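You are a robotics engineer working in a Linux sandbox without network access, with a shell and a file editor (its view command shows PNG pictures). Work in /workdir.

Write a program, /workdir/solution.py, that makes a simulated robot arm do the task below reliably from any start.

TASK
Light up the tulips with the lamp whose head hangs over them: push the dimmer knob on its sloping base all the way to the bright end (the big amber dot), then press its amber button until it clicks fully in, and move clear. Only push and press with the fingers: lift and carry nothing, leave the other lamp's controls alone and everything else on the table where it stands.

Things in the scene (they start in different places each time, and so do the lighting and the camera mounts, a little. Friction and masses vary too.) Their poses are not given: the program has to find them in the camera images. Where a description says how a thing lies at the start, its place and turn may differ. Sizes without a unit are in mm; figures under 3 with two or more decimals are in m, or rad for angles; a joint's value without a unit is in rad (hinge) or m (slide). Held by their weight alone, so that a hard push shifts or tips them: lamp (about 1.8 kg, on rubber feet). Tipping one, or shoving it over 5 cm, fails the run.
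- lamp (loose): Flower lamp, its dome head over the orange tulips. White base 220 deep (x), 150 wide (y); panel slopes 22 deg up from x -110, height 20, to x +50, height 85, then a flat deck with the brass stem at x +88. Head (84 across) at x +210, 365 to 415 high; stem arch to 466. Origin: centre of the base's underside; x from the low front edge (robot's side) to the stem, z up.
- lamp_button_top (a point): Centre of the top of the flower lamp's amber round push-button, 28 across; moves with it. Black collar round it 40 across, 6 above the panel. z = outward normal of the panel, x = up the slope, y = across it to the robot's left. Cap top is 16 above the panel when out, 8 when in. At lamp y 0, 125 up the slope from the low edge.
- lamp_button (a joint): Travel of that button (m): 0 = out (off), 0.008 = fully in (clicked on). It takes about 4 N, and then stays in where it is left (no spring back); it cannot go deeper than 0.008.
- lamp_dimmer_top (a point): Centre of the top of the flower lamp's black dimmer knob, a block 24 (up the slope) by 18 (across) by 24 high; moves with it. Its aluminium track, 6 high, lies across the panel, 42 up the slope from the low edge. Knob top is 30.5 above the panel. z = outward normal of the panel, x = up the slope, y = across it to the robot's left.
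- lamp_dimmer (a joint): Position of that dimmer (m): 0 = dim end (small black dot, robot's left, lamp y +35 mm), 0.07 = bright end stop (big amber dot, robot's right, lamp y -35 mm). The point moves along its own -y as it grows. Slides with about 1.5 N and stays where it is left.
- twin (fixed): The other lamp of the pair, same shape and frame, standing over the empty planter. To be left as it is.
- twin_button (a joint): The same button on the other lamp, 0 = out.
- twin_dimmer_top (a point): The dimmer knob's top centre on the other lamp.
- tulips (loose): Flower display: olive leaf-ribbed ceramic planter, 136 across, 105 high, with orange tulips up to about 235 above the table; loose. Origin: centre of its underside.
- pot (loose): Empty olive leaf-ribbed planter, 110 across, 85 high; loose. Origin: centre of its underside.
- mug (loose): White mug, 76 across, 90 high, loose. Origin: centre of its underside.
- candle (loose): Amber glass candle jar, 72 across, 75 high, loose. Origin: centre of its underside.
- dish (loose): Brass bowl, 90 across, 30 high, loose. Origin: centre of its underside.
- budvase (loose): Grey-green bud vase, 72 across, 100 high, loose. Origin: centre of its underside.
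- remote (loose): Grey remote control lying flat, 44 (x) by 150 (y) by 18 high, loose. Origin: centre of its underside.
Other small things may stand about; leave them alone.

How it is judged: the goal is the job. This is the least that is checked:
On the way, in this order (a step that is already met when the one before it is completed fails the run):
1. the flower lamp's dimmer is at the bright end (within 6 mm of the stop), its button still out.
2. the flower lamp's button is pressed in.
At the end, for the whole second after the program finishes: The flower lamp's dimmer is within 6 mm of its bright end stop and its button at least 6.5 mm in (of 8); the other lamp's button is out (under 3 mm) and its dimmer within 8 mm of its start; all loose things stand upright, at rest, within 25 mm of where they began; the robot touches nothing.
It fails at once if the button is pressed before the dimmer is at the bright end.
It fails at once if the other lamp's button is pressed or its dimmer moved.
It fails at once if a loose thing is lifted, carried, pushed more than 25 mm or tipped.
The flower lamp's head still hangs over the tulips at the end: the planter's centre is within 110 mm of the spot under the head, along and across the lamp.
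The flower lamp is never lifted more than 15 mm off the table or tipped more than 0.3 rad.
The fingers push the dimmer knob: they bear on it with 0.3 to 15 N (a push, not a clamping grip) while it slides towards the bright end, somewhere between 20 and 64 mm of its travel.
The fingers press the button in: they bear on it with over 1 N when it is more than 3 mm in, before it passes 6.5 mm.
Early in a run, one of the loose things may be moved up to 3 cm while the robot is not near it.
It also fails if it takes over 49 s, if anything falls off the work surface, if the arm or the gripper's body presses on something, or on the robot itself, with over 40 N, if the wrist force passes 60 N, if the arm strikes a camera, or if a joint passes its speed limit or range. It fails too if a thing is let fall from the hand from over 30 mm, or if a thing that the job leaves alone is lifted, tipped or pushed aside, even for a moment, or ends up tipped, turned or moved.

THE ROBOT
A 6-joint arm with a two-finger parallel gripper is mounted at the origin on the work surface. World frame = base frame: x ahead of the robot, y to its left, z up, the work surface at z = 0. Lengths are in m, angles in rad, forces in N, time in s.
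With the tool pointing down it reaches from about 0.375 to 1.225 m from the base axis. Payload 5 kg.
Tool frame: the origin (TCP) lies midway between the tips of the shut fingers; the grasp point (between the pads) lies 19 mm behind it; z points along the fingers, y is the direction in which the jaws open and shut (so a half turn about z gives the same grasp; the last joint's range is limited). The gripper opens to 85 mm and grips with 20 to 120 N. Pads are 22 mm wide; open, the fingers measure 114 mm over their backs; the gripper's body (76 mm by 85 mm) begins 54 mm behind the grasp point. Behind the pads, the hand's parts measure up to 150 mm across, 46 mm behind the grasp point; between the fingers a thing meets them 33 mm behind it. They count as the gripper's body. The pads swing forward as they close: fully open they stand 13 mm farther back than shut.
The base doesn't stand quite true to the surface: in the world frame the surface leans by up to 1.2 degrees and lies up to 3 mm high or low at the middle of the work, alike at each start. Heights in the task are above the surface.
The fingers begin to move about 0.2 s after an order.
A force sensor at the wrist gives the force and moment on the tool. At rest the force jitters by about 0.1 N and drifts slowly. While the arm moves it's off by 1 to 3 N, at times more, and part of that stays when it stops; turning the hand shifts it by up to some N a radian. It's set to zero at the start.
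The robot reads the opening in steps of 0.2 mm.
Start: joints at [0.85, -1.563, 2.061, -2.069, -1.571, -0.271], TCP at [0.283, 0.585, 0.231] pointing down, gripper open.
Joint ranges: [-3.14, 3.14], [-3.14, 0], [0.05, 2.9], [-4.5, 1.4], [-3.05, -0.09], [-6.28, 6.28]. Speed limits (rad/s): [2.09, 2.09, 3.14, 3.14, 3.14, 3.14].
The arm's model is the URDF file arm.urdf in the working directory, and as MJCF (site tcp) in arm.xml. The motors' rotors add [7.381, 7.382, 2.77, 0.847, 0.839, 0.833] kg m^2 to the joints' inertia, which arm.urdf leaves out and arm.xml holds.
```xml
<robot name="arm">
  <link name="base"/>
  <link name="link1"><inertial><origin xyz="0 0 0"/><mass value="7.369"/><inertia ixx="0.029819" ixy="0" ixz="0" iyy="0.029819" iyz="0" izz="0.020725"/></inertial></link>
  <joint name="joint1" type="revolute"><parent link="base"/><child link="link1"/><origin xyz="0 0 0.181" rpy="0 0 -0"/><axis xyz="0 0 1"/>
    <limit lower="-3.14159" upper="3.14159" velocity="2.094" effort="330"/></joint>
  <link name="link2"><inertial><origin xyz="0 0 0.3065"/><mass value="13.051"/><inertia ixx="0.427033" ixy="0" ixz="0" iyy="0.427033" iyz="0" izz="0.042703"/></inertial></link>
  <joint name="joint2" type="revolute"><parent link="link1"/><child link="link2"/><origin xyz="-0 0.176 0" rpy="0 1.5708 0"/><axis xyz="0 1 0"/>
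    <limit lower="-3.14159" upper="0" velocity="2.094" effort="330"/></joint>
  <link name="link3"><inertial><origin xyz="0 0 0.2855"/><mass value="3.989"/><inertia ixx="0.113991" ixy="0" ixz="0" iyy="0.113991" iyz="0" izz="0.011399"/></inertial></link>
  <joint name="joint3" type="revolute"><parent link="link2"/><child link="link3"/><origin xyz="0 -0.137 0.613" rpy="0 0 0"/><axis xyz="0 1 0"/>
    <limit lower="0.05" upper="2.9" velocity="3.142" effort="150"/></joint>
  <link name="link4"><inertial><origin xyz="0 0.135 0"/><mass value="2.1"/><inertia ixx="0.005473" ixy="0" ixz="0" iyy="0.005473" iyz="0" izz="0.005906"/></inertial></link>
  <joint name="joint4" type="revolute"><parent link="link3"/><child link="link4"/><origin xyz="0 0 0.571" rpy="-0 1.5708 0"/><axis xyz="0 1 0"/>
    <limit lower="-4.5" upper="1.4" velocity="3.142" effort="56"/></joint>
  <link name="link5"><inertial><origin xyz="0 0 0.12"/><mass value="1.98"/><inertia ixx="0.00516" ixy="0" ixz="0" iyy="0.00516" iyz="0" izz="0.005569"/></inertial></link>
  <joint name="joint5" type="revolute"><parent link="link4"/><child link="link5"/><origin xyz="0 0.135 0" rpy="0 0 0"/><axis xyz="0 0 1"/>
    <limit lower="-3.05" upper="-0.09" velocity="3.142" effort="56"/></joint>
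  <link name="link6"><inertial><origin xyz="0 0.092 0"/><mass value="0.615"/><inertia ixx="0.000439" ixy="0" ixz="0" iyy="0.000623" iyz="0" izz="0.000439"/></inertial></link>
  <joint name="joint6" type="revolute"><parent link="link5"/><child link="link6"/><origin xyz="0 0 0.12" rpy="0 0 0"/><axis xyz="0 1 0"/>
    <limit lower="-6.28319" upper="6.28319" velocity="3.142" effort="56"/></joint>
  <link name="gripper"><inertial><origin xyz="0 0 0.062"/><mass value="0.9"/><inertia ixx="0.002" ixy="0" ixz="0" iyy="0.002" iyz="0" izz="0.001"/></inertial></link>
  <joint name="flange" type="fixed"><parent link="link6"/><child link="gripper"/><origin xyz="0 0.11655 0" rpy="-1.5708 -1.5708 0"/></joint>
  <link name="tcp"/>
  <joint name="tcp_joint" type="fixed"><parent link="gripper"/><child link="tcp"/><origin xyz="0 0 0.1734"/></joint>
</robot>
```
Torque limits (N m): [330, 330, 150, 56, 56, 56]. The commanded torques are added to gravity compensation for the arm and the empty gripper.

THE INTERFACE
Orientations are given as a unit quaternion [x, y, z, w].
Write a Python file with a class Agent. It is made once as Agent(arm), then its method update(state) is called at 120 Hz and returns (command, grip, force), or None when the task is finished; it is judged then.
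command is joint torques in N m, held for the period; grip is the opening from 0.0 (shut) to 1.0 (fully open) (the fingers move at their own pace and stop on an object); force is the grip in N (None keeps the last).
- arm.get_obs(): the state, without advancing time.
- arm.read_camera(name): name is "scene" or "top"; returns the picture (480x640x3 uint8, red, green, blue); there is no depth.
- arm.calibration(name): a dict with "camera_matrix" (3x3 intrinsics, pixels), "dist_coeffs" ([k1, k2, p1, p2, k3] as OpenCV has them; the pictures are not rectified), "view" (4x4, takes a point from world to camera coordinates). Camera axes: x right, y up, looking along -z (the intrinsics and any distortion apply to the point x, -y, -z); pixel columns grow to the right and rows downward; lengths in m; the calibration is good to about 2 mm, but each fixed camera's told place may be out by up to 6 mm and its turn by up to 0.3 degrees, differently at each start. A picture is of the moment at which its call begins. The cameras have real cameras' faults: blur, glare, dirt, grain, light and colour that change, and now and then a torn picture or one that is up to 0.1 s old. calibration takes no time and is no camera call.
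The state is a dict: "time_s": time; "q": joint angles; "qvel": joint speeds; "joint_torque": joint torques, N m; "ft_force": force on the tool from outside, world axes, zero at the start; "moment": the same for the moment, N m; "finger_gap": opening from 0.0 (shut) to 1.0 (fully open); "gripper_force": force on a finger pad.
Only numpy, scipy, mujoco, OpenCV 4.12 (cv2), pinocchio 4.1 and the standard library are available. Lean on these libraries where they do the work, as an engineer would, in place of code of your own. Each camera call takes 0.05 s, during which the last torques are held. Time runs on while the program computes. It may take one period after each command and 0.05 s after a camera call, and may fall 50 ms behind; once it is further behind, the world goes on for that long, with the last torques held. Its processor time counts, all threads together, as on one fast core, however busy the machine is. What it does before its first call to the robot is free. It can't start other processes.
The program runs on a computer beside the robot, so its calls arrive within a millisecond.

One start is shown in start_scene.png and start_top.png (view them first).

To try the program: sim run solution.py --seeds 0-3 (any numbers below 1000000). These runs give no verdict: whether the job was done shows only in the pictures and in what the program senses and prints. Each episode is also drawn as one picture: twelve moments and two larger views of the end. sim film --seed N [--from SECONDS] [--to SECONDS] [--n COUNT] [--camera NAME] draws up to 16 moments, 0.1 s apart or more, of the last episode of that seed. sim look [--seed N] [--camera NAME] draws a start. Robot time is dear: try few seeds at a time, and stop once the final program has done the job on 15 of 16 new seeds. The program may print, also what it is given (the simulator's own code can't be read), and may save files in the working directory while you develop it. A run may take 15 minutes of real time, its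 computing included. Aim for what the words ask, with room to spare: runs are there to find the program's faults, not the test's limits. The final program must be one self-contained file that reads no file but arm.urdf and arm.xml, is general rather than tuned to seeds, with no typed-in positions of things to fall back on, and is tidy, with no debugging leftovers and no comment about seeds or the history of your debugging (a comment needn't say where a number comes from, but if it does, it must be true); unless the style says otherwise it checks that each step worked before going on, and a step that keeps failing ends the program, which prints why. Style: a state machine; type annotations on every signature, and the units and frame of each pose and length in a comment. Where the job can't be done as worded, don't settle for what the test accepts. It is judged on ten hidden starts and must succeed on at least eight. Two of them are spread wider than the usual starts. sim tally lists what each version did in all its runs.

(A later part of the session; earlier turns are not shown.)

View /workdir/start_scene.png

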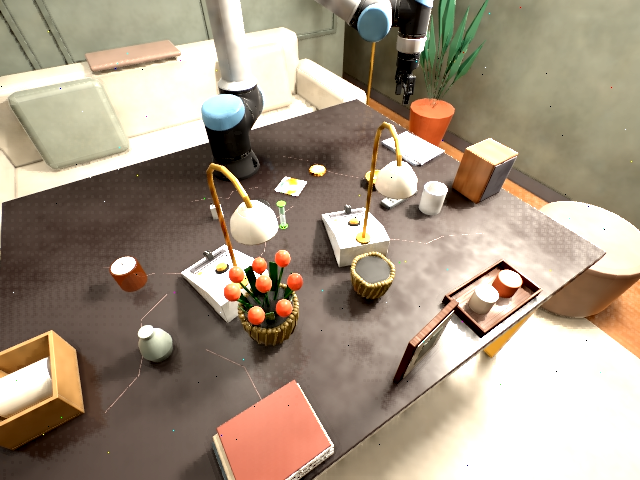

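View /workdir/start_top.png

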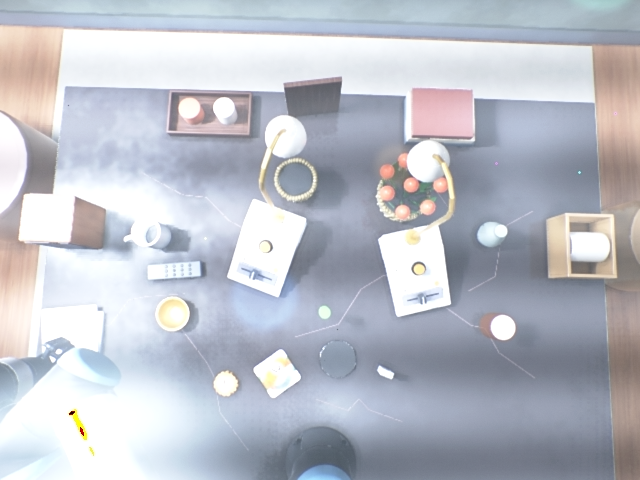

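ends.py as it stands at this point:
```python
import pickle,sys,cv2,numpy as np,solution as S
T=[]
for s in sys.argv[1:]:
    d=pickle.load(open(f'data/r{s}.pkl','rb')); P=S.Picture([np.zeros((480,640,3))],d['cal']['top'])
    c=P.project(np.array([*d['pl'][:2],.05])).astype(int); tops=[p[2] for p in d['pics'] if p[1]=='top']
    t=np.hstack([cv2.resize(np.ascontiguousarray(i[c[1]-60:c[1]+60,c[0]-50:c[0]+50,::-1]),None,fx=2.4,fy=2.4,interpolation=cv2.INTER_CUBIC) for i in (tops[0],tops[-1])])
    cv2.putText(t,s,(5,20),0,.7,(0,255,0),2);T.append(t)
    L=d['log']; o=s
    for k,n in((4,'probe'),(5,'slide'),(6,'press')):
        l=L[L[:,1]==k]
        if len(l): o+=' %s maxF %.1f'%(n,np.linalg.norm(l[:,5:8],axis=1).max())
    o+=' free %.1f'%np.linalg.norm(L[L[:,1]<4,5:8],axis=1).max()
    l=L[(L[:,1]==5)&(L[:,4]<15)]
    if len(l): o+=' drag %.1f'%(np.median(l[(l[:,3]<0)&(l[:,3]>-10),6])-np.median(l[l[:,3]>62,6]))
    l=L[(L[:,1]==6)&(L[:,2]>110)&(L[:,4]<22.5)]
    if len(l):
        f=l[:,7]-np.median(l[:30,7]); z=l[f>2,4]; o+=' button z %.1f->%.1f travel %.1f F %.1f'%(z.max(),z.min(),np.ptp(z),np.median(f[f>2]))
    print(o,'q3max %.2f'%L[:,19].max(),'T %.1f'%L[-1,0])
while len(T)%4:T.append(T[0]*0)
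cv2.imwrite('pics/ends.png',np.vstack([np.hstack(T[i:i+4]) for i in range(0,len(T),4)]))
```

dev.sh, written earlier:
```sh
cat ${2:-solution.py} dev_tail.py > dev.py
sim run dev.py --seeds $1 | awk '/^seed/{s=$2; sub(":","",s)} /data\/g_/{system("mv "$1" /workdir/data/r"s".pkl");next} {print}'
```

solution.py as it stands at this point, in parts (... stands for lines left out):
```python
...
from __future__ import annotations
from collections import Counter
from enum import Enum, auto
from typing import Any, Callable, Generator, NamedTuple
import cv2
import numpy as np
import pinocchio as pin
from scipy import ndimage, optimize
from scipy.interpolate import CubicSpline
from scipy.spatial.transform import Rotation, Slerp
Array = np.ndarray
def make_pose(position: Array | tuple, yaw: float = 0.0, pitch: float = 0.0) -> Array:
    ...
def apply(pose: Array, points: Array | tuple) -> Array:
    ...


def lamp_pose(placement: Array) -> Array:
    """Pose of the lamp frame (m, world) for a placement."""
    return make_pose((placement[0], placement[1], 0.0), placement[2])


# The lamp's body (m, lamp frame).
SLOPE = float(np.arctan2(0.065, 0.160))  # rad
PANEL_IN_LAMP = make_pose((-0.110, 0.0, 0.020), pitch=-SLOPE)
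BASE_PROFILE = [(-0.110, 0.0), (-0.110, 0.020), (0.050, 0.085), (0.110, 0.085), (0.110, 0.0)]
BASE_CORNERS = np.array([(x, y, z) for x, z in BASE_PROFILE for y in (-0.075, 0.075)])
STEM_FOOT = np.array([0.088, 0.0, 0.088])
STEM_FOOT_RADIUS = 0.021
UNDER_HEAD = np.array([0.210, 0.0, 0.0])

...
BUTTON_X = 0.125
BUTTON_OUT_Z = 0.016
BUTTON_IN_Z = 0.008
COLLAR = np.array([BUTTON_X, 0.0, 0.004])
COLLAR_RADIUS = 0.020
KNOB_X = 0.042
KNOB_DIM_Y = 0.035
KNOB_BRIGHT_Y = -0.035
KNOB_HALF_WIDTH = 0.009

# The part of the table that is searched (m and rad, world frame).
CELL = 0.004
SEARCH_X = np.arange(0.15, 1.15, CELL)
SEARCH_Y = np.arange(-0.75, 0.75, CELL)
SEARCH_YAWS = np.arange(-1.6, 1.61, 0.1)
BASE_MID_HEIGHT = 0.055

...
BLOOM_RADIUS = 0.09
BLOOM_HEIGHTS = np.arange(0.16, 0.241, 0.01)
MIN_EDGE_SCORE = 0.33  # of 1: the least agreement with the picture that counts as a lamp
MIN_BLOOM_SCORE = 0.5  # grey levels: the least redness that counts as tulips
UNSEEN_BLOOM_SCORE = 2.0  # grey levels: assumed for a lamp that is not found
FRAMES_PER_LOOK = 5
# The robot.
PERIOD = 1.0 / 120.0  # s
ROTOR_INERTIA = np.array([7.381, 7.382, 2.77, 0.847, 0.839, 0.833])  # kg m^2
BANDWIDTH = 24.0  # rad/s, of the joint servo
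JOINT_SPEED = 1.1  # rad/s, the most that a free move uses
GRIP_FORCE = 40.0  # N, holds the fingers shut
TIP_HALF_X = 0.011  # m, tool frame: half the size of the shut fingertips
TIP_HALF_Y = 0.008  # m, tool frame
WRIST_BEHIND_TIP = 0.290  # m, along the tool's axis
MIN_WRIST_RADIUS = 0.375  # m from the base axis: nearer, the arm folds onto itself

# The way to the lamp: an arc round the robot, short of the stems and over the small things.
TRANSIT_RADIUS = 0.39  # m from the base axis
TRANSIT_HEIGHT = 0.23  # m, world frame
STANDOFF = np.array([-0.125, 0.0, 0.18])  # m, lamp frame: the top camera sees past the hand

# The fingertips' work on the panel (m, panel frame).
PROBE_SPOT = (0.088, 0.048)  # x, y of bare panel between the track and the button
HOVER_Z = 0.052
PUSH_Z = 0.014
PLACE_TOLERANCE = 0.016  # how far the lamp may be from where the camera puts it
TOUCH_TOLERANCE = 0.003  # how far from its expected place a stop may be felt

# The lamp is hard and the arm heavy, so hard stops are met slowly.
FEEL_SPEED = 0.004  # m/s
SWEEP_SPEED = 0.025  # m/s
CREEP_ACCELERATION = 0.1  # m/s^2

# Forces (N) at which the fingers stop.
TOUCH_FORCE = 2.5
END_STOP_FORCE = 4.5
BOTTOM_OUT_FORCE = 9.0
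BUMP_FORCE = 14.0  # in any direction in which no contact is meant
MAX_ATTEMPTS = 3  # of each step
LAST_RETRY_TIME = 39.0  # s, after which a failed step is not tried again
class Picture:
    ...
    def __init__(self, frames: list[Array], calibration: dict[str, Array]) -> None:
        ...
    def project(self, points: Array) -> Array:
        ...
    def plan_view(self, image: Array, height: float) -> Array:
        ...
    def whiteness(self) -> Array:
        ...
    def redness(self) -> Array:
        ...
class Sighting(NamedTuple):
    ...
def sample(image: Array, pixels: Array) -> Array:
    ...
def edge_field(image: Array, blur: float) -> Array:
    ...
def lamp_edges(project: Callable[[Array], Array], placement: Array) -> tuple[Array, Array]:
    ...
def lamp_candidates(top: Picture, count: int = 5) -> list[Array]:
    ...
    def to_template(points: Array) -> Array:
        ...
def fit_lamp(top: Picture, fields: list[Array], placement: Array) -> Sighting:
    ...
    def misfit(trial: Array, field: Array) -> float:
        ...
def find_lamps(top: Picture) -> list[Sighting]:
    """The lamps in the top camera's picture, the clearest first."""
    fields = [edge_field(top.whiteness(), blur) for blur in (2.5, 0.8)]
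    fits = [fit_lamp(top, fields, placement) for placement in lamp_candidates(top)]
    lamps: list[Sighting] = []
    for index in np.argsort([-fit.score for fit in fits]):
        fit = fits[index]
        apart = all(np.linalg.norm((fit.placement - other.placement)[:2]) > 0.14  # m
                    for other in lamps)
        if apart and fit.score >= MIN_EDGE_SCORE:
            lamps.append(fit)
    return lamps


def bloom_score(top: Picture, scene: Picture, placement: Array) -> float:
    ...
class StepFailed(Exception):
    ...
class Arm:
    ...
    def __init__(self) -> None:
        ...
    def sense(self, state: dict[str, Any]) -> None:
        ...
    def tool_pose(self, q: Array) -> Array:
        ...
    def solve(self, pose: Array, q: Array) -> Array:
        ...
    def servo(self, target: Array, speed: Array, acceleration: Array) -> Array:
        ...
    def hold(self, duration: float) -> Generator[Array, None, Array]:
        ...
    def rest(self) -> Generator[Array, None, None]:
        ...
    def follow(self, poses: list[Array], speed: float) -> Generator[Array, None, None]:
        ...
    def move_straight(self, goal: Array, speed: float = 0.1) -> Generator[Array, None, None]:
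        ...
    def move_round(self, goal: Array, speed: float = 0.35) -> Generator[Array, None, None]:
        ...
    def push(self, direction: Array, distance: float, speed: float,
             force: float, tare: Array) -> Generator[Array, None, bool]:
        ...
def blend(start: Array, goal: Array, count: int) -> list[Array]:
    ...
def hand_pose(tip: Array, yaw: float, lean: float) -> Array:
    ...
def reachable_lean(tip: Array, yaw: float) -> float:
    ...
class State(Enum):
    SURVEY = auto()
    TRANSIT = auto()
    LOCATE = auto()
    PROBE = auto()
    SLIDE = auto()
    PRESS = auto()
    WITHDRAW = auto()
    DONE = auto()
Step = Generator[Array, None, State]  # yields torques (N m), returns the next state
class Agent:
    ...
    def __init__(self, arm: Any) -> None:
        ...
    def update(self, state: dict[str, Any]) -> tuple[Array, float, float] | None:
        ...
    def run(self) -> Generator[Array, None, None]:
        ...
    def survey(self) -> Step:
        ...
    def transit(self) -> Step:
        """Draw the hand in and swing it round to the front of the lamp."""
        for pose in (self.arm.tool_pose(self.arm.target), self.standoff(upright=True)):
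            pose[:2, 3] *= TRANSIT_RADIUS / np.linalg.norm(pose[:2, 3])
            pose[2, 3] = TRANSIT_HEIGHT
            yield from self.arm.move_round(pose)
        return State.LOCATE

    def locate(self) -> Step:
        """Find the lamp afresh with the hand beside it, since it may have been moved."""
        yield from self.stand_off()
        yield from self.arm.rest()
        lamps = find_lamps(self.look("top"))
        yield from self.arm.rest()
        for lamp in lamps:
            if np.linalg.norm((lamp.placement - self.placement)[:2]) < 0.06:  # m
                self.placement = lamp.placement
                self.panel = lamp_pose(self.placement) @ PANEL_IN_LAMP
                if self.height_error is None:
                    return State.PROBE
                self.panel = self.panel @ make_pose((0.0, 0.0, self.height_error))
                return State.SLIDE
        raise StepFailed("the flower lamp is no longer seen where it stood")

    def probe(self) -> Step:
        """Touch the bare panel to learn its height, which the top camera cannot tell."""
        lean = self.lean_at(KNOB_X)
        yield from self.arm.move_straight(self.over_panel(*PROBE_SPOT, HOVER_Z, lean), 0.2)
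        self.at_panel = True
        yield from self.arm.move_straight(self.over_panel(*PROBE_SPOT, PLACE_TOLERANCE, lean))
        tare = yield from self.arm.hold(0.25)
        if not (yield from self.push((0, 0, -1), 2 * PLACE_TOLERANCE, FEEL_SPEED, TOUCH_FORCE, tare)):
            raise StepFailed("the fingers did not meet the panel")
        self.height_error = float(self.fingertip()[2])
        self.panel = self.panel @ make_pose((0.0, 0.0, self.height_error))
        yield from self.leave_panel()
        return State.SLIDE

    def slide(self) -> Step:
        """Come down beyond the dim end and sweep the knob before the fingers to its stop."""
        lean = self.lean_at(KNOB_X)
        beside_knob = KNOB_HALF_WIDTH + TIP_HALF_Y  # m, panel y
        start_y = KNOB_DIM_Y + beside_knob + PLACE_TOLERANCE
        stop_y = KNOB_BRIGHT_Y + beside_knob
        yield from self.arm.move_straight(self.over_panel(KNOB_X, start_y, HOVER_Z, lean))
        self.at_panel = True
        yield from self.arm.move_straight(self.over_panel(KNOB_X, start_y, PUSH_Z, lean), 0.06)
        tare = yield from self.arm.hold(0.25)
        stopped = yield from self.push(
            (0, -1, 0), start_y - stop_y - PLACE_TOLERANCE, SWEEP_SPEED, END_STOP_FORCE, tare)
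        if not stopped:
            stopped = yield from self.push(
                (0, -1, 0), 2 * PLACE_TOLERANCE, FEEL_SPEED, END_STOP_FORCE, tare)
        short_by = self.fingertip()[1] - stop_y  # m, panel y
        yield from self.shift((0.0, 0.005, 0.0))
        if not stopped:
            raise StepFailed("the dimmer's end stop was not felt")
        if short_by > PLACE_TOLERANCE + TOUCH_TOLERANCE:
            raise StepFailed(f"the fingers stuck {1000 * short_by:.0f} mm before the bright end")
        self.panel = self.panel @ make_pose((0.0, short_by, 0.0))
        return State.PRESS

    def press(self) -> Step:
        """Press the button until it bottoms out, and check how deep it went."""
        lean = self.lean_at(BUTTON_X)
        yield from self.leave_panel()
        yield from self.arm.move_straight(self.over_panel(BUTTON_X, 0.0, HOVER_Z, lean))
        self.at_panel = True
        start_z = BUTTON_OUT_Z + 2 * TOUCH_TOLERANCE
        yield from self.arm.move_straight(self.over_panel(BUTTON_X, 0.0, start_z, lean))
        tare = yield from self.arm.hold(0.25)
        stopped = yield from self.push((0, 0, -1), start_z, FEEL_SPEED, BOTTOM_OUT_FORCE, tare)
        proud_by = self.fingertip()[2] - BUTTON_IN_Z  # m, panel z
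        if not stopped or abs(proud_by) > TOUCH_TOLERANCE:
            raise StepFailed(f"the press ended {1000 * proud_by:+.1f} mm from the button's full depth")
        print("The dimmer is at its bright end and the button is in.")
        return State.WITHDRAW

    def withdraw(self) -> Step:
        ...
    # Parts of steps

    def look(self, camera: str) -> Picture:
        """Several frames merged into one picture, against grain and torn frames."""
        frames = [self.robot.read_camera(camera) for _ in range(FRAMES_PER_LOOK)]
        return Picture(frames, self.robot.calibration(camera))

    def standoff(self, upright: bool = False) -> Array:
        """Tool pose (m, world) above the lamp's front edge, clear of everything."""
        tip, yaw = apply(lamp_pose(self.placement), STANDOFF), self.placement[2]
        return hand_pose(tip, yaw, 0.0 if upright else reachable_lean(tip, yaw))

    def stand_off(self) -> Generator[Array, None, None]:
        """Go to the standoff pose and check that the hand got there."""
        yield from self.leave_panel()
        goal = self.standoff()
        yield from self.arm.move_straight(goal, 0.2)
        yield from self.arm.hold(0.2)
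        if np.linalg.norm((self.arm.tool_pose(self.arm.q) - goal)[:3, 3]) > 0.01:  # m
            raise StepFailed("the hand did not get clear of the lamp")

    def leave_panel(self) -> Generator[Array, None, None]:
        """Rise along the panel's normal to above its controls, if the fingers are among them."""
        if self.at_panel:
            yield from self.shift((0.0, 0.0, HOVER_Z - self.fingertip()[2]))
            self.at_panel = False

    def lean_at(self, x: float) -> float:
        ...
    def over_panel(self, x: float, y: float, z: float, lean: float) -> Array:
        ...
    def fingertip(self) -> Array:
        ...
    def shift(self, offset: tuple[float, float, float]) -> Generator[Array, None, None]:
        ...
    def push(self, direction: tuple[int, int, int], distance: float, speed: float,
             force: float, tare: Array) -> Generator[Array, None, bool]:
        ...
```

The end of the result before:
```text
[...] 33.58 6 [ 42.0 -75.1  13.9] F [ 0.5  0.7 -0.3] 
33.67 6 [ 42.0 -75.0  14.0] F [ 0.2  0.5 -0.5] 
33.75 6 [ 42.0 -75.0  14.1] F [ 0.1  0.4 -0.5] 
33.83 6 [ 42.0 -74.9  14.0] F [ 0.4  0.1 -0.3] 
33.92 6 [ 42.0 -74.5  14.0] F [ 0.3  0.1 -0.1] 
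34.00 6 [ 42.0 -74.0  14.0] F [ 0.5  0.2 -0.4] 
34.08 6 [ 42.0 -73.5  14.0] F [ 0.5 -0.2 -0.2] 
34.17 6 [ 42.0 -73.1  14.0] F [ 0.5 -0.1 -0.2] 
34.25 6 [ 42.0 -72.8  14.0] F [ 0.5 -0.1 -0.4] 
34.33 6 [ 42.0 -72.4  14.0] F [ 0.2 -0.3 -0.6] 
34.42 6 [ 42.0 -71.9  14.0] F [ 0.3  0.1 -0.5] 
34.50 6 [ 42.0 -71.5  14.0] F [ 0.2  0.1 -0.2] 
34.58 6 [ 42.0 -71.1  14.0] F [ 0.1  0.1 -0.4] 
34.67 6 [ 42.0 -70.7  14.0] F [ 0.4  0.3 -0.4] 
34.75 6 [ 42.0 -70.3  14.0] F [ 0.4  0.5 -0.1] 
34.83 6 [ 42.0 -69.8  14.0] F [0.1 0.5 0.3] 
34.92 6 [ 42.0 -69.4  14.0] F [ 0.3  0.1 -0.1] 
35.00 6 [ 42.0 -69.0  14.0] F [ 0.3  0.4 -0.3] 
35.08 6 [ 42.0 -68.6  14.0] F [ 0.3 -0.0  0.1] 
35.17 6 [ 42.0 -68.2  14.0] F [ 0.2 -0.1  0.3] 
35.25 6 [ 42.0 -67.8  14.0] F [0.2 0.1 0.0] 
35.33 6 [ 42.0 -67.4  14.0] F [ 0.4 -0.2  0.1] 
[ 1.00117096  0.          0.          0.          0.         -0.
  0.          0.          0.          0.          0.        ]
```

```bash
cd /workdir; python - <<'E'
s=open('solution.py').read()
def rep(a,b):
    global s
    assert s.count(a)==1,a
    s=s.replace(a,b)
rep("TIP_HALF_Y = 0.008","TIP_HALF_Y = 0.0135")
rep("KNOB_HALF_WIDTH = 0.009\n","KNOB_HALF_WIDTH = 0.009\nKNOB_TOP_Z = 0.0305\n")
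rep("PUSH_Z = 0.014\n","PUSH_Z = 0.014\nKNOB_CLEARANCES = (0.010, 0.019)  # beyond the dim end, for coming down: first and second try\n")
rep("SWEEP_SPEED =","LOWER_SPEED = 0.010  # m/s\nSWEEP_SPEED =")
a=s.index("    def locate(");b=s.index("        self.at_panel = True\n        yield from self.arm.move_straight(self.over_panel(*PROBE_SPOT, PLACE")
s=s[:a]+'''    def locate(self) -> Step:
        """Find the lamp afresh with the hand beside it, since it may have been moved."""
        yield from self.stand_off()
        placement = yield from self.sight_lamp()
        if placement is None:
            raise StepFailed("the flower lamp is no longer seen where it stood")
        self.placement = placement
        self.panel = lamp_pose(placement) @ PANEL_IN_LAMP
        if self.height_error is None:
            return State.PROBE
        self.panel = self.panel @ make_pose((0.0, 0.0, self.height_error))
        return State.SLIDE

    def probe(self) -> Step:
        """Touch the bare panel to learn its height, which the top camera cannot tell."""
        lean = self.lean_at(KNOB_X)
        yield from self.arm.move_straight(self.over_panel(*PROBE_SPOT, HOVER_Z, lean), 0.2)
        # The hand now hides part of the lamp, so this last look may object only once.
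        if not self.failures[State.PROBE]:
            placement = yield from self.sight_lamp()
            if placement is not None and separation(placement, self.placement) > 0.004:  # m
                raise StepFailed("the lamp moved while the hand came near")
'''+s[b:]
a=s.index("        start_y = KNOB_DIM_Y");b=s.index("        tare = yield from self.arm.hold(0.25)\n        stopped = yield from self.push(\n            (0, -1")
s=s[:a]+'''        stop_y = KNOB_BRIGHT_Y + beside_knob  # m, panel y
        for clearance in KNOB_CLEARANCES:
            start_y = KNOB_DIM_Y + beside_knob + clearance  # m, panel y
            if (yield from self.lower_to_track(start_y, lean)):
                break
        else:
            raise StepFailed("the fingers found no room beside the knob")
'''+s[b:]
rep('''    def standoff(self,''','''    def sight_lamp(self) -> Generator[Array, None, Array | None]:
        """Stop and look; returns the placement of the lamp seen near the known one, if any."""
        yield from self.arm.hold(0.2)
        yield from self.arm.rest()
        lamps = find_lamps(self.look("top"))
        yield from self.arm.rest()
        for lamp in lamps:
            if separation(lamp.placement, self.placement) < 0.06:  # m
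                return lamp.placement
        return None

    def standoff(self,''')
rep('''goal, 0.2)
        yield from self.arm.hold(0.2)
''','''goal, 0.2)
''')
rep('''    def leave_panel(''','''    def lower_to_track(self, y: float, lean: float) -> Generator[Array, None, bool]:
        """Come down to pushing height at y (m, panel); if blocked, rise and return False."""
        above_knob = KNOB_TOP_Z + TOUCH_TOLERANCE  # m, panel z
        yield from self.arm.move_straight(self.over_panel(KNOB_X, y, HOVER_Z, lean))
        self.at_panel = True
        yield from self.arm.move_straight(self.over_panel(KNOB_X, y, above_knob, lean))
        tare = yield from self.arm.hold(0.25)
        blocked = yield from self.push((0, 0, -1), above_knob - PUSH_Z, LOWER_SPEED, TOUCH_FORCE, tare)
        if blocked:
            yield from self.leave_panel()
        return not blocked

    def leave_panel(''')
rep('''

# The lamp's body''','''

def separation(first: Array, second: Array) -> float:
    """Distance (m) between two placements."""
    return float(np.linalg.norm((first - second)[:2]))


# The lamp's body''')
rep('''all(np.linalg.norm((fit.placement - other.placement)[:2]) > 0.14  # m
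                    for other in lamps)''','''all(separation(fit.placement, other.placement) > 0.14 for other in lamps)  # m''')
rep("2 * TOUCH_TOLERANCE\n","2 * TOUCH_TOLERANCE  # m, panel z\n")
open('solution.py','w').write(s)
E
cat solution.py > exp.py; cat >> exp.py <<'E'

_s=Agent.sight_lamp; _n=[0]
def _sl(self):
    p=yield from _s(self); _n[0]+=1
    return p+(np.array([.02,.02,0]) if _n[0]==1 else np.array([.008,-.015,0]))
Agent.sight_lamp=_sl
E
bash dev.sh 30 exp.py; python ends.py 30; cat solution.py
```

```text
seed 30: ran (33.08 s, 1.92 s of it while the program computed)
  peaks (forces smoothed over 0.04 s; joint_speed as a share of its limit): {'wrist_N': 10.52, 'joint_speed': 0.46}
  printed:
    0.0 SURVEY [0. 0. 0.] corr [ 94.4   0.  -59.9] tip [282.3 584.9 230.5] lean 0.00
    0.9 TRANSIT [ 0.41    0.225  -0.0625] corr [-271.7 -250.2   88.8] tip [282.3 585.1 230.6] lean 0.00
    3.2 LOCATE [ 0.41    0.225  -0.0625] corr [-271.7 -250.2   88.8] tip [302.2 246.6 230. ] lean 0.00
    4.6 PROBE [ 0.43    0.2449 -0.0636] corr [-0. -0. -0.] tip [ 28.7 -21.1 156.7] lean 0.21
    PROBE failed: the lamp moved while the hand came near; trying again
    6.5 LOCATE [ 0.43    0.2449 -0.0636] corr [-0. -0. -0.] tip [88.  47.7 52.2] lean 0.21
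    8.5 PROBE [ 0.4181  0.2099 -0.0626] corr [0. 0. 0.] tip [ 55.7  35.9 147.2] lean 0.07
    14.9 SLIDE [ 0.4181  0.2099 -0.0626] corr [-0.  -0.   1.5] tip [87.9 48.  52. ] lean 0.07
    22.3 PRESS [ 0.4181  0.2099 -0.0626] corr [ 0.  15.9  1.5] tip [41.7 -8.3 13.9] lean 0.11
    The dimmer is at its bright end and the button is in.
    28.5 WITHDRAW [ 0.4181  0.2099 -0.0626] corr [ 0.  15.9  1.5] tip [124.9   0.    8.7] lean 0.11
    30.9 DONE [ 0.4181  0.2099 -0.0626] corr [ 0.  15.9  1.5] tip [ 46.3 -15.8 148.3] lean 0.11
    end shift [-0.008   0.0149  0.0002] 0.6826730992287359
seed 30 drawn, picture: /workdir/pics/film_72_30.png
1 run
30 probe maxF 4.1 slide maxF 6.4 press maxF 12.7 free 4.7 drag nan button z 16.8->8.6 travel 8.2 F 4.2 q3max 2.70 T 30.9
"""Turn up and switch on the lamp that hangs over the tulips.

The cameras say which lamp it is and where it stands, to about a centimetre.
The shut fingers do the rest by feel: they touch the panel to learn its height,
push the dimmer knob to its end stop and press the button until it bottoms out.

Units are m, rad, s and N throughout, unless a comment says otherwise. Frames:
  world  the robot's base: x ahead, y left, z up.
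  lamp   centre of the base's underside: x from the low edge to the stem, z up.
  panel  middle of the panel's low edge: x up the slope, y left, z outward.
  tool   between the shut fingertips (TCP): z along the fingers, y across the jaws.
A "pose" is a 4x4 transform to the world frame. A "placement" is a lamp's
(x, y, yaw) on the table, in the world frame.
"""
from __future__ import annotations

from collections import Counter
from enum import Enum, auto
from typing import Any, Callable, Generator, NamedTuple

import cv2
import numpy as np
import pinocchio as pin
from scipy import ndimage, optimize
from scipy.interpolate import CubicSpline
from scipy.spatial.transform import Rotation, Slerp

Array = np.ndarray


def make_pose(position: Array | tuple, yaw: float = 0.0, pitch: float = 0.0) -> Array:
    """Transform with a position (m) and a turn about z, then about the new y (rad)."""
    pose = np.eye(4)
    pose[:3, :3] = pin.rpy.rpyToMatrix(0.0, float(pitch), float(yaw))
    pose[:3, 3] = position
    return pose


def apply(pose: Array, points: Array | tuple) -> Array:
    """Points (..., 3) in m, taken from the pose's own frame to its parent frame."""
    return np.asarray(points) @ pose[:3, :3].T + pose[:3, 3]


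def lamp_pose(placement: Array) -> Array:
    """Pose of the lamp frame (m, world) for a placement."""
    return make_pose((placement[0], placement[1], 0.0), placement[2])


def separation(first: Array, second: Array) -> float:
    """Distance (m) between two placements."""
    return float(np.linalg.norm((first - second)[:2]))


# The lamp's body (m, lamp frame).
SLOPE = float(np.arctan2(0.065, 0.160))  # rad
PANEL_IN_LAMP = make_pose((-0.110, 0.0, 0.020), pitch=-SLOPE)
BASE_PROFILE = [(-0.110, 0.0), (-0.110, 0.020), (0.050, 0.085), (0.110, 0.085), (0.110, 0.0)]
BASE_CORNERS = np.array([(x, y, z) for x, z in BASE_PROFILE for y in (-0.075, 0.075)])
STEM_FOOT = np.array([0.088, 0.0, 0.088])
STEM_FOOT_RADIUS = 0.021
UNDER_HEAD = np.array([0.210, 0.0, 0.0])

# The lamp's controls (m, panel frame).
BUTTON_X = 0.125
BUTTON_OUT_Z = 0.016
BUTTON_IN_Z = 0.008
COLLAR = np.array([BUTTON_X, 0.0, 0.004])
COLLAR_RADIUS = 0.020
KNOB_X = 0.042
KNOB_DIM_Y = 0.035
KNOB_BRIGHT_Y = -0.035
KNOB_HALF_WIDTH = 0.009
KNOB_TOP_Z = 0.0305

# The part of the table that is searched (m and rad, world frame).
CELL = 0.004
SEARCH_X = np.arange(0.15, 1.15, CELL)
SEARCH_Y = np.arange(-0.75, 0.75, CELL)
SEARCH_YAWS = np.arange(-1.6, 1.61, 0.1)
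BASE_MID_HEIGHT = 0.055

# The space under a lamp's head in which blooms are looked for (m, lamp frame).
BLOOM_RADIUS = 0.09
BLOOM_HEIGHTS = np.arange(0.16, 0.241, 0.01)

MIN_EDGE_SCORE = 0.33  # of 1: the least agreement with the picture that counts as a lamp
MIN_BLOOM_SCORE = 0.5  # grey levels: the least redness that counts as tulips
UNSEEN_BLOOM_SCORE = 2.0  # grey levels: assumed for a lamp that is not found
FRAMES_PER_LOOK = 5

# The robot.
PERIOD = 1.0 / 120.0  # s
ROTOR_INERTIA = np.array([7.381, 7.382, 2.77, 0.847, 0.839, 0.833])  # kg m^2
BANDWIDTH = 24.0  # rad/s, of the joint servo
JOINT_SPEED = 1.1  # rad/s, the most that a free move uses
GRIP_FORCE = 40.0  # N, holds the fingers shut
TIP_HALF_X = 0.011  # m, tool frame: half the size of the shut fingertips
TIP_HALF_Y = 0.0135  # m, tool frame
WRIST_BEHIND_TIP = 0.290  # m, along the tool's axis
MIN_WRIST_RADIUS = 0.375  # m from the base axis: nearer, the arm folds onto itself

# The way to the lamp: an arc round the robot, short of the stems and over the small things.
TRANSIT_RADIUS = 0.39  # m from the base axis
TRANSIT_HEIGHT = 0.23  # m, world frame
STANDOFF = np.array([-0.125, 0.0, 0.18])  # m, lamp frame: the top camera sees past the hand

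# The fingertips' work on the panel (m, panel frame).
PROBE_SPOT = (0.088, 0.048)  # x, y of bare panel between the track and the button
HOVER_Z = 0.052
PUSH_Z = 0.014
KNOB_CLEARANCES = (0.010, 0.019)  # beyond the dim end, for coming down: first and second try
PLACE_TOLERANCE = 0.016  # how far the lamp may be from where the camera puts it
TOUCH_TOLERANCE = 0.003  # how far from its expected place a stop may be felt

# The lamp is hard and the arm heavy, so hard stops are met slowly.
FEEL_SPEED = 0.004  # m/s
LOWER_SPEED = 0.010  # m/s
SWEEP_SPEED = 0.025  # m/s
CREEP_ACCELERATION = 0.1  # m/s^2

# Forces (N) at which the fingers stop.
TOUCH_FORCE = 2.5
END_STOP_FORCE = 4.5
BOTTOM_OUT_FORCE = 9.0
BUMP_FORCE = 14.0  # in any direction in which no contact is meant

MAX_ATTEMPTS = 3  # of each step
LAST_RETRY_TIME = 39.0  # s, after which a failed step is not tried again


# ---------------------------------------------------------------- vision

class Picture:
    """A camera's picture together with its calibration."""

    def __init__(self, frames: list[Array], calibration: dict[str, Array]) -> None:
        self.rgb = np.median(np.array(frames), axis=0).astype(np.float32)
        self.matrix = np.asarray(calibration["camera_matrix"], float)
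        self.rgb = cv2.undistort(self.rgb, self.matrix, np.asarray(calibration["dist_coeffs"]))
        self.view = np.diag([1.0, -1.0, -1.0, 1.0]) @ calibration["view"]  # world to OpenCV axes

    def project(self, points: Array) -> Array:
        """Pixels (column, row) of points (..., 3) given in m, world frame."""
        rays = apply(self.view, points) @ self.matrix.T
        return (rays[..., :2] / rays[..., 2:]).astype(np.float32)

    def plan_view(self, image: Array, height: float) -> Array:
        """An image of this camera resampled on the search grid at a height (m, world)."""
        grid = np.stack(np.broadcast_arrays(SEARCH_X[None], SEARCH_Y[:, None], height), axis=-1)
        return sample(image, self.project(grid))

    def whiteness(self) -> Array:
        """High on a lamp's base, low on the table and on amber, brass or black parts."""
        return self.rgb.min(axis=2)

    def redness(self) -> Array:
        """Positive on red and orange, zero on grey, amber and brass."""
        red, green, blue = cv2.split(cv2.GaussianBlur(self.rgb, (0, 0), 1.5))
        return np.maximum(red - green - 0.5 * np.abs(green - blue) - 10.0, 0.0)


class Sighting(NamedTuple):
    """A lamp as it is seen in a picture."""
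    placement: Array  # m, m, rad, world frame
    score: float  # agreement with the picture's edges, at most 1


def sample(image: Array, pixels: Array) -> Array:
    """The image's values at a 2D array of (column, row) pixels."""
    return cv2.remap(image, pixels, None, cv2.INTER_LINEAR, borderMode=cv2.BORDER_REPLICATE)


def edge_field(image: Array, blur: float) -> Array:
    """Gradient relative to the local contrast, so that washed-out edges count too; blur in px."""
    smooth = cv2.GaussianBlur(image, (0, 0), 0.8)
    gradient = np.dstack(np.gradient(smooth)[::-1])
    contrast = cv2.dilate(np.linalg.norm(gradient, axis=2), np.ones((5, 5), np.uint8))
    gradient /= cv2.GaussianBlur(contrast, (0, 0), 1.5)[..., None] + 3.0
    return cv2.GaussianBlur(gradient, (0, 0), blur)


def lamp_edges(project: Callable[[Array], Array], placement: Array) -> tuple[Array, Array]:
    """Pixels along a lamp's outline, collar and stem foot, and normals towards the white side."""
    pose = lamp_pose(placement)
    hull = cv2.convexHull(project(apply(pose, BASE_CORNERS)))[:, 0]
    hull = np.vstack([hull, hull[:1]])
    along = np.r_[0.0, np.cumsum(np.linalg.norm(np.diff(hull, axis=0), axis=1))]
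    stations = np.linspace(0.0, along[-1], 160, endpoint=False)
    outline = np.column_stack([np.interp(stations, along, axis) for axis in hull.T])

    angles = np.linspace(0.0, 2 * np.pi, 28, endpoint=False)
    circle = np.column_stack([np.cos(angles), np.sin(angles), np.zeros_like(angles)])
    collar = project(apply(pose @ PANEL_IN_LAMP, COLLAR + COLLAR_RADIUS * circle))
    foot = project(apply(pose, STEM_FOOT + STEM_FOOT_RADIUS * circle))

    normals = []
    for loop, white_side in ((outline, -1.0), (collar, 1.0), (foot, 1.0)):
        normal = (np.roll(loop, -1, axis=0) - np.roll(loop, 1, axis=0))[:, ::-1] * (1.0, -1.0)
        outward = np.sign(np.sum(normal * (loop - loop.mean(axis=0))))
        normals.append(white_side * outward * normal / np.linalg.norm(normal, axis=1)[:, None])
    return np.vstack([outline, collar, foot]).astype(np.float32), np.vstack(normals)


def lamp_candidates(top: Picture, count: int = 5) -> list[Array]:
    """The likeliest rough placements, from sliding a turned lamp outline over the plan view."""
    field = edge_field(top.plan_view(top.whiteness(), BASE_MID_HEIGHT), 1.5)
    half = int(np.linalg.norm(BASE_CORNERS[:, :2], axis=1).max() / CELL) + 2  # cells

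    def to_template(points: Array) -> Array:
        return (points[:, :2] / CELL + half).astype(np.float32)

    scores = []
    for yaw in SEARCH_YAWS:
        cells, normals = lamp_edges(to_template, np.array([0.0, 0.0, yaw]))
        template = np.zeros((2 * half + 1, 2 * half + 1, 2), np.float32)
        np.add.at(template, tuple(np.rint(cells).astype(int).T[::-1]), normals)
        scores.append(cv2.matchTemplate(field, template, cv2.TM_CCORR))
    best, turn = np.max(scores, axis=0), np.argmax(scores, axis=0)
    rows, columns = np.nonzero(best == ndimage.maximum_filter(best, size=21))
    order = np.argsort(-best[rows, columns])[:count]
    return [np.array([SEARCH_X[column + half], SEARCH_Y[row + half], SEARCH_YAWS[turn[row, column]]])
            for row, column in zip(rows[order], columns[order])]


def fit_lamp(top: Picture, fields: list[Array], placement: Array) -> Sighting:
    """Refine a placement so that the lamp's edges lie on those of each field in turn."""
    def misfit(trial: Array, field: Array) -> float:
        pixels, normals = lamp_edges(top.project, trial)
        return -float(np.sum(sample(field, pixels[None])[0] * normals)) / len(pixels)

    steps = np.vstack([np.zeros(3), np.diag([0.004, 0.004, 0.04])])  # m, m, rad
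    for field in fields:
        result = optimize.minimize(
            misfit, placement, args=(field,), method="Nelder-Mead",
            options={"initial_simplex": placement + steps, "xatol": 5e-4, "maxfev": 70})
        placement = result.x
    return Sighting(placement, -result.fun)


def find_lamps(top: Picture) -> list[Sighting]:
    """The lamps in the top camera's picture, the clearest first."""
    fields = [edge_field(top.whiteness(), blur) for blur in (2.5, 0.8)]
    fits = [fit_lamp(top, fields, placement) for placement in lamp_candidates(top)]
    lamps: list[Sighting] = []
    for index in np.argsort([-fit.score for fit in fits]):
        fit = fits[index]
        apart = all(separation(fit.placement, other.placement) > 0.14 for other in lamps)  # m
        if apart and fit.score >= MIN_EDGE_SCORE:
            lamps.append(fit)
    return lamps


def bloom_score(top: Picture, scene: Picture, placement: Array) -> float:
    """How red (grey levels) the space under a lamp's head is to both cameras at once."""
    x, y = np.meshgrid(*[np.arange(-BLOOM_RADIUS, BLOOM_RADIUS, CELL)] * 2)
    disc = np.stack([x, y, np.zeros_like(x)], axis=-1)[np.hypot(x, y) < BLOOM_RADIUS]
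    points = apply(lamp_pose(placement), [UNDER_HEAD + disc + (0.0, 0.0, z) for z in BLOOM_HEIGHTS])
    red = [sample(picture.redness(), picture.project(points)) for picture in (top, scene)]
    return float(np.minimum(*red).max(axis=0).mean())


# ---------------------------------------------------------------- motion

class StepFailed(Exception):
    """A step did not have the effect that it should; the message says why."""


class Arm:
    """Kinematics, joint servo and moves. A move is a generator of one torque per period."""

    def __init__(self) -> None:
        self.model = pin.buildModelFromUrdf("arm.urdf")
        self.data = self.model.createData()
        self.tcp_frame = self.model.getFrameId("tcp")
        self.q = np.zeros(6)  # rad
        self.speed = np.zeros(6)  # rad/s
        self.force = np.zeros(3)  # N, world axes, smoothed
        self.target = np.zeros(6)  # rad
        self.error_integral = np.zeros(6)  # rad s

    def sense(self, state: dict[str, Any]) -> None:
        """Take in this period's readings."""
        self.q = np.asarray(state["q"])
        self.speed = np.asarray(state["qvel"])
        self.force = 0.6 * self.force + 0.4 * np.asarray(state["ft_force"])

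    def tool_pose(self, q: Array) -> Array:
        """Pose of the tool (m, world) at joint angles q (rad)."""
        pin.framesForwardKinematics(self.model, self.data, q)
        return self.data.oMf[self.tcp_frame].homogeneous

    def solve(self, pose: Array, q: Array) -> Array:
        """Joint angles (rad) near q that put the tool at a pose (m, world)."""
        for _ in range(40):
            error = pin.log6(np.linalg.solve(self.tool_pose(q), pose)).vector
            jacobian = pin.computeFrameJacobian(self.model, self.data, q, self.tcp_frame)
< truncated lines 316-370 >
...goal: Array, speed: float = 0.1) -> Generator[Array, None, None]:
        """Move the tool along a line to a pose (m, world) at a mean speed (m/s)."""
        yield from self.follow(blend(self.tool_pose(self.target), goal, 8), speed)

    def move_round(self, goal: Array, speed: float = 0.35) -> Generator[Array, None, None]:
        """Move the tool round the base axis to a pose (m, world) at a mean speed (m/s)."""
        poses = blend(self.tool_pose(self.target), goal, 16)
        start, end = (complex(*pose[:2, 3]) for pose in (poses[0], goal))
        for pose, share in zip(poses, np.linspace(0.0, 1.0, len(poses))):
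            point = start * (end / start) ** share
            pose[:2, 3] = point.real, point.imag
        yield from self.follow(poses, speed)

    def push(self, direction: Array, distance: float, speed: float,
             force: float, tare: Array) -> Generator[Array, None, bool]:
        """Creep along a direction (world) at a speed (m/s) until a lasting force (N) resists.

        tare (N, world) is the sensor's reading out of contact.
        Returns False if the distance (m) runs out first.
        """
        start = self.tool_pose(self.target)
        travel, velocity = 0.0, 0.0  # m, m/s
        while travel < distance:
            braking_limit = np.sqrt(2 * CREEP_ACCELERATION * (distance - travel))
            velocity = min(velocity + CREEP_ACCELERATION * PERIOD, speed, braking_limit)
            travel += velocity * PERIOD
            target = self.solve(make_pose(travel * direction) @ start, self.target)
            yield self.servo(target, (target - self.target) / PERIOD, np.zeros(6))
            load = tare - self.force
            if np.linalg.norm(np.cross(load, direction)) > BUMP_FORCE:
                raise StepFailed("the fingers caught on something")
            if load @ direction > force:
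                load = tare - (yield from self.hold(0.2))
                if load @ direction > 0.75 * force:
                    return True
                velocity = 0.0
        return False


def blend(start: Array, goal: Array, count: int) -> list[Array]:
    """Evenly spaced poses (m, world) from start to goal, both included."""
    shares = np.linspace(0.0, 1.0, count)
    turns = Slerp([0.0, 1.0], Rotation.from_matrix([start[:3, :3], goal[:3, :3]]))(shares)
    poses = np.linspace(start, goal, count)
    poses[:, :3, :3] = turns.as_matrix()
    return list(poses)


def hand_pose(tip: Array, yaw: float, lean: float) -> Array:
    """Tool pose with its tip at a point (m, world), facing along yaw and leaning back (rad)."""
    return make_pose(tip, yaw, -lean) @ np.diag([1.0, -1.0, -1.0, 1.0])


def reachable_lean(tip: Array, yaw: float) -> float:
    """The lean (rad) nearest to square on the panel that leaves the wrist room; tip in m, world."""
    for lean in np.linspace(SLOPE, 0.0, 12):
        wrist = apply(hand_pose(tip, yaw, lean), (0.0, 0.0, -WRIST_BEHIND_TIP))
        if np.linalg.norm(wrist[:2]) >= MIN_WRIST_RADIUS:
            break
    return float(lean)


# ---------------------------------------------------------------- the task

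class State(Enum):
    SURVEY = auto()
    TRANSIT = auto()
    LOCATE = auto()
    PROBE = auto()
    SLIDE = auto()
    PRESS = auto()
    WITHDRAW = auto()
    DONE = auto()


Step = Generator[Array, None, State]  # yields torques (N m), returns the next state


class Agent:
    """The state machine. Each step checks its effect and raises StepFailed if it is missing."""

    def __init__(self, arm: Any) -> None:
        cv2.setNumThreads(1)
        self.robot = arm
        self.arm = Arm()
        self.time = 0.0  # s
        self.state = State.SURVEY
        self.placement = np.zeros(3)  # of the flower lamp: m, m, rad, world frame
        self.panel = np.eye(4)  # pose of its panel (m, world), corrected by touch
        self.height_error: float | None = None  # m, panel z: the felt panel over the seen one
        self.at_panel = False
        self.failures: Counter[State] = Counter()
        self.machine = self.run()

    def update(self, state: dict[str, Any]) -> tuple[Array, float, float] | None:
        """One control period; the fingers are kept shut throughout."""
        self.time = state["time_s"]
        self.arm.sense(state)
        torque = next(self.machine, None)
        return None if torque is None else (torque, 0.0, GRIP_FORCE)

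    def run(self) -> Generator[Array, None, None]:
        """Run the steps; after a failure, back off and try again or give up."""
        # state: (its step, the state to try again from, the state to give up in)
        table = {
            State.SURVEY: (self.survey, State.SURVEY, State.DONE),
            State.TRANSIT: (self.transit, State.TRANSIT, State.DONE),
            State.LOCATE: (self.locate, State.LOCATE, State.WITHDRAW),
            State.PROBE: (self.probe, State.LOCATE, State.WITHDRAW),
            State.SLIDE: (self.slide, State.LOCATE, State.WITHDRAW),
            State.PRESS: (self.press, State.PRESS, State.WITHDRAW),
            State.WITHDRAW: (self.withdraw, State.WITHDRAW, State.DONE),
        }
        while self.state is not State.DONE:
            step, try_again, give_up = table[self.state]
            try:
                self.state = yield from step()
            except StepFailed as reason:
                self.failures[self.state] += 1
                again = self.failures[self.state] < MAX_ATTEMPTS and self.time < LAST_RETRY_TIME
                print(f"{self.state.name} failed: {reason}; {'trying again' if again else 'giving up'}")
                self.state = try_again if again else give_up
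                yield from self.arm.hold(0.2)

    # Steps

    def survey(self) -> Step:
        """Find the lamps and choose the one with tulips under its head."""
        yield from self.arm.rest()
        top, scene = self.look("top"), self.look("scene")
        lamps = find_lamps(top)[:2]
        blooms = [bloom_score(top, scene, lamp.placement) for lamp in lamps]
        yield from self.arm.rest()
        other, best = sorted(blooms + [UNSEEN_BLOOM_SCORE] * (2 - len(blooms)))
        if best < max(MIN_BLOOM_SCORE, 2.0 * other):
            raise StepFailed(f"of {len(lamps)} lamps seen, none clearly hangs over the tulips")
        self.placement = lamps[blooms.index(best)].placement
        return State.TRANSIT

    def transit(self) -> Step:
        """Draw the hand in and swing it round to the front of the lamp."""
        for pose in (self.arm.tool_pose(self.arm.target), self.standoff(upright=True)):
            pose[:2, 3] *= TRANSIT_RADIUS / np.linalg.norm(pose[:2, 3])
            pose[2, 3] = TRANSIT_HEIGHT
            yield from self.arm.move_round(pose)
        return State.LOCATE

    def locate(self) -> Step:
        """Find the lamp afresh with the hand beside it, since it may have been moved."""
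        yield from self.stand_off()
        placement = yield from self.sight_lamp()
        if placement is None:
            raise StepFailed("the flower lamp is no longer seen where it stood")
        self.placement = placement
        self.panel = lamp_pose(placement) @ PANEL_IN_LAMP
        if self.height_error is None:
            return State.PROBE
        self.panel = self.panel @ make_pose((0.0, 0.0, self.height_error))
        return State.SLIDE

    def probe(self) -> Step:
        """Touch the bare panel to learn its height, which the top camera cannot tell."""
        lean = self.lean_at(KNOB_X)
        yield from self.arm.move_straight(self.over_panel(*PROBE_SPOT, HOVER_Z, lean), 0.2)
        # The hand now hides part of the lamp, so this last look may object only once.
        if not self.failures[State.PROBE]:
            placement = yield from self.sight_lamp()
            if placement is not None and separation(placement, self.placement) > 0.004:  # m
                raise StepFailed("the lamp moved while the hand came near")
        self.at_panel = True
        yield from self.arm.move_straight(self.over_panel(*PROBE_SPOT, PLACE_TOLERANCE, lean))
        tare = yield from self.arm.hold(0.25)
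        if not (yield from self.push((0, 0, -1), 2 * PLACE_TOLERANCE, FEEL_SPEED, TOUCH_FORCE, tare)):
            raise StepFailed("the fingers did not meet the panel")
        self.height_error = float(self.fingertip()[2])
        self.panel = self.panel @ make_pose((0.0, 0.0, self.height_error))
        yield from self.leave_panel()
        return State.SLIDE

    def slide(self) -> Step:
        """Come down beyond the dim end and sweep the knob before the fingers to its stop."""
        lean = self.lean_at(KNOB_X)
        beside_knob = KNOB_HALF_WIDTH + TIP_HALF_Y  # m, panel y
        stop_y = KNOB_BRIGHT_Y + beside_knob  # m, panel y
        for clearance in KNOB_CLEARANCES:
            start_y = KNOB_DIM_Y + beside_knob + clearance  # m, panel y
            if (yield from self.lower_to_track(start_y, lean)):
                break
        else:
            raise StepFailed("the fingers found no room beside the knob")
        tare = yield from self.arm.hold(0.25)
        stopped = yield from self.push(
            (0, -1, 0), start_y - stop_y - PLACE_TOLERANCE, SWEEP_SPEED, END_STOP_FORCE, tare)
        if not stopped:
            stopped = yield from self.push(
                (0, -1, 0), 2 * PLACE_TOLERANCE, FEEL_SPEED, END_STOP_FORCE, tare)
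        short_by = self.fingertip()[1] - stop_y  # m, panel y
        yield from self.shift((0.0, 0.005, 0.0))
        if not stopped:
            raise StepFailed("the dimmer's end stop was not felt")
        if short_by > PLACE_TOLERANCE + TOUCH_TOLERANCE:
            raise StepFailed(f"the fingers stuck {1000 * short_by:.0f} mm before the bright end")
        self.panel = self.panel @ make_pose((0.0, short_by, 0.0))
        return State.PRESS

    def press(self) -> Step:
        """Press the button until it bottoms out, and check how deep it went."""
        lean = self.lean_at(BUTTON_X)
        yield from self.leave_panel()
        yield from self.arm.move_straight(self.over_panel(BUTTON_X, 0.0, HOVER_Z, lean))
        self.at_panel = True
        start_z = BUTTON_OUT_Z + 2 * TOUCH_TOLERANCE  # m, panel z
        yield from self.arm.move_straight(self.over_panel(BUTTON_X, 0.0, start_z, lean))
        tare = yield from self.arm.hold(0.25)
        stopped = yield from self.push((0, 0, -1), start_z, FEEL_SPEED, BOTTOM_OUT_FORCE, tare)
        proud_by = self.fingertip()[2] - BUTTON_IN_Z  # m, panel z
        if not stopped or abs(proud_by) > TOUCH_TOLERANCE:
            raise StepFailed(f"the press ended {1000 * proud_by:+.1f} mm from the button's full depth")
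        print("The dimmer is at its bright end and the button is in.")
        return State.WITHDRAW

    def withdraw(self) -> Step:
        """Move clear of the lamp."""
        yield from self.stand_off()
        return State.DONE

    # Parts of steps

    def look(self, camera: str) -> Picture:
        """Several frames merged into one picture, against grain and torn frames."""
        frames = [self.robot.read_camera(camera) for _ in range(FRAMES_PER_LOOK)]
        return Picture(frames, self.robot.calibration(camera))

    def sight_lamp(self) -> Generator[Array, None, Array | None]:
        """Stop and look; returns the placement of the lamp seen near the known one, if any."""
        yield from self.arm.hold(0.2)
        yield from self.arm.rest()
        lamps = find_lamps(self.look("top"))
        yield from self.arm.rest()
        for lamp in lamps:
            if separation(lamp.placement, self.placement) < 0.06:  # m
                return lamp.placement
        return None

    def standoff(self, upright: bool = False) -> Array:
        """Tool pose (m, world) above the lamp's front edge, clear of everything."""
        tip, yaw = apply(lamp_pose(self.placement), STANDOFF), self.placement[2]
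        return hand_pose(tip, yaw, 0.0 if upright else reachable_lean(tip, yaw))

    def stand_off(self) -> Generator[Array, None, None]:
        """Go to the standoff pose and check that the hand got there."""
        yield from self.leave_panel()
        goal = self.standoff()
        yield from self.arm.move_straight(goal, 0.2)
        if np.linalg.norm((self.arm.tool_pose(self.arm.q) - goal)[:3, 3]) > 0.01:  # m
            raise StepFailed("the hand did not get clear of the lamp")

    def lower_to_track(self, y: float, lean: float) -> Generator[Array, None, bool]:
        """Come down to pushing height at y (m, panel); if blocked, rise and return False."""
        above_knob = KNOB_TOP_Z + TOUCH_TOLERANCE  # m, panel z
        yield from self.arm.move_straight(self.over_panel(KNOB_X, y, HOVER_Z, lean))
        self.at_panel = True
        yield from self.arm.move_straight(self.over_panel(KNOB_X, y, above_knob, lean))
        tare = yield from self.arm.hold(0.25)
        blocked = yield from self.push((0, 0, -1), above_knob - PUSH_Z, LOWER_SPEED, TOUCH_FORCE, tare)
        if blocked:
            yield from self.leave_panel()
        return not blocked

    def leave_panel(self) -> Generator[Array, None, None]:
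        """Rise along the panel's normal to above its controls, if the fingers are among them."""
        if self.at_panel:
            yield from self.shift((0.0, 0.0, HOVER_Z - self.fingertip()[2]))
            self.at_panel = False

    def lean_at(self, x: float) -> float:
        """The hand's lean (rad) for work at x (m, panel frame)."""
        return reachable_lean(apply(self.panel, (x, 0.0, HOVER_Z)), self.placement[2])

    def over_panel(self, x: float, y: float, z: float, lean: float) -> Array:
        """Tool pose (m, world) with the tips over x, y and their lowest edge at z (m, panel)."""
        tip = apply(self.panel, (x, y, z + TIP_HALF_X * np.sin(SLOPE - lean)))
        return hand_pose(tip, self.placement[2], lean)

    def fingertip(self) -> Array:
        """Measured x, y of the fingertips and z of their lowest edge (m, panel frame)."""
        tool = np.linalg.solve(self.panel, self.arm.tool_pose(self.arm.q))
        return tool[:3, 3] - (0.0, 0.0, TIP_HALF_X * abs(tool[2, 0]))

    def shift(self, offset: tuple[float, float, float]) -> Generator[Array, None, None]:
        """Move the tool by an offset (m, panel axes)."""
        move = make_pose(self.panel[:3, :3] @ offset)
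        yield from self.arm.move_straight(move @ self.arm.tool_pose(self.arm.target))

    def push(self, direction: tuple[int, int, int], distance: float, speed: float,
             force: float, tare: Array) -> Generator[Array, None, bool]:
        """Arm.push with its direction in panel axes."""
        return (yield from self.arm.push(self.panel[:3, :3] @ direction, distance, speed, force, tare))
numpy/_core/fromnumeric.py:3860: RuntimeWarning: Mean of empty slice.
  return _methods._mean(a, axis=axis, dtype=dtype,
numpy/_core/_methods.py:144: RuntimeWarning: invalid value encountered in scalar divide
  ret = ret.dtype.type(ret / rcount)
```

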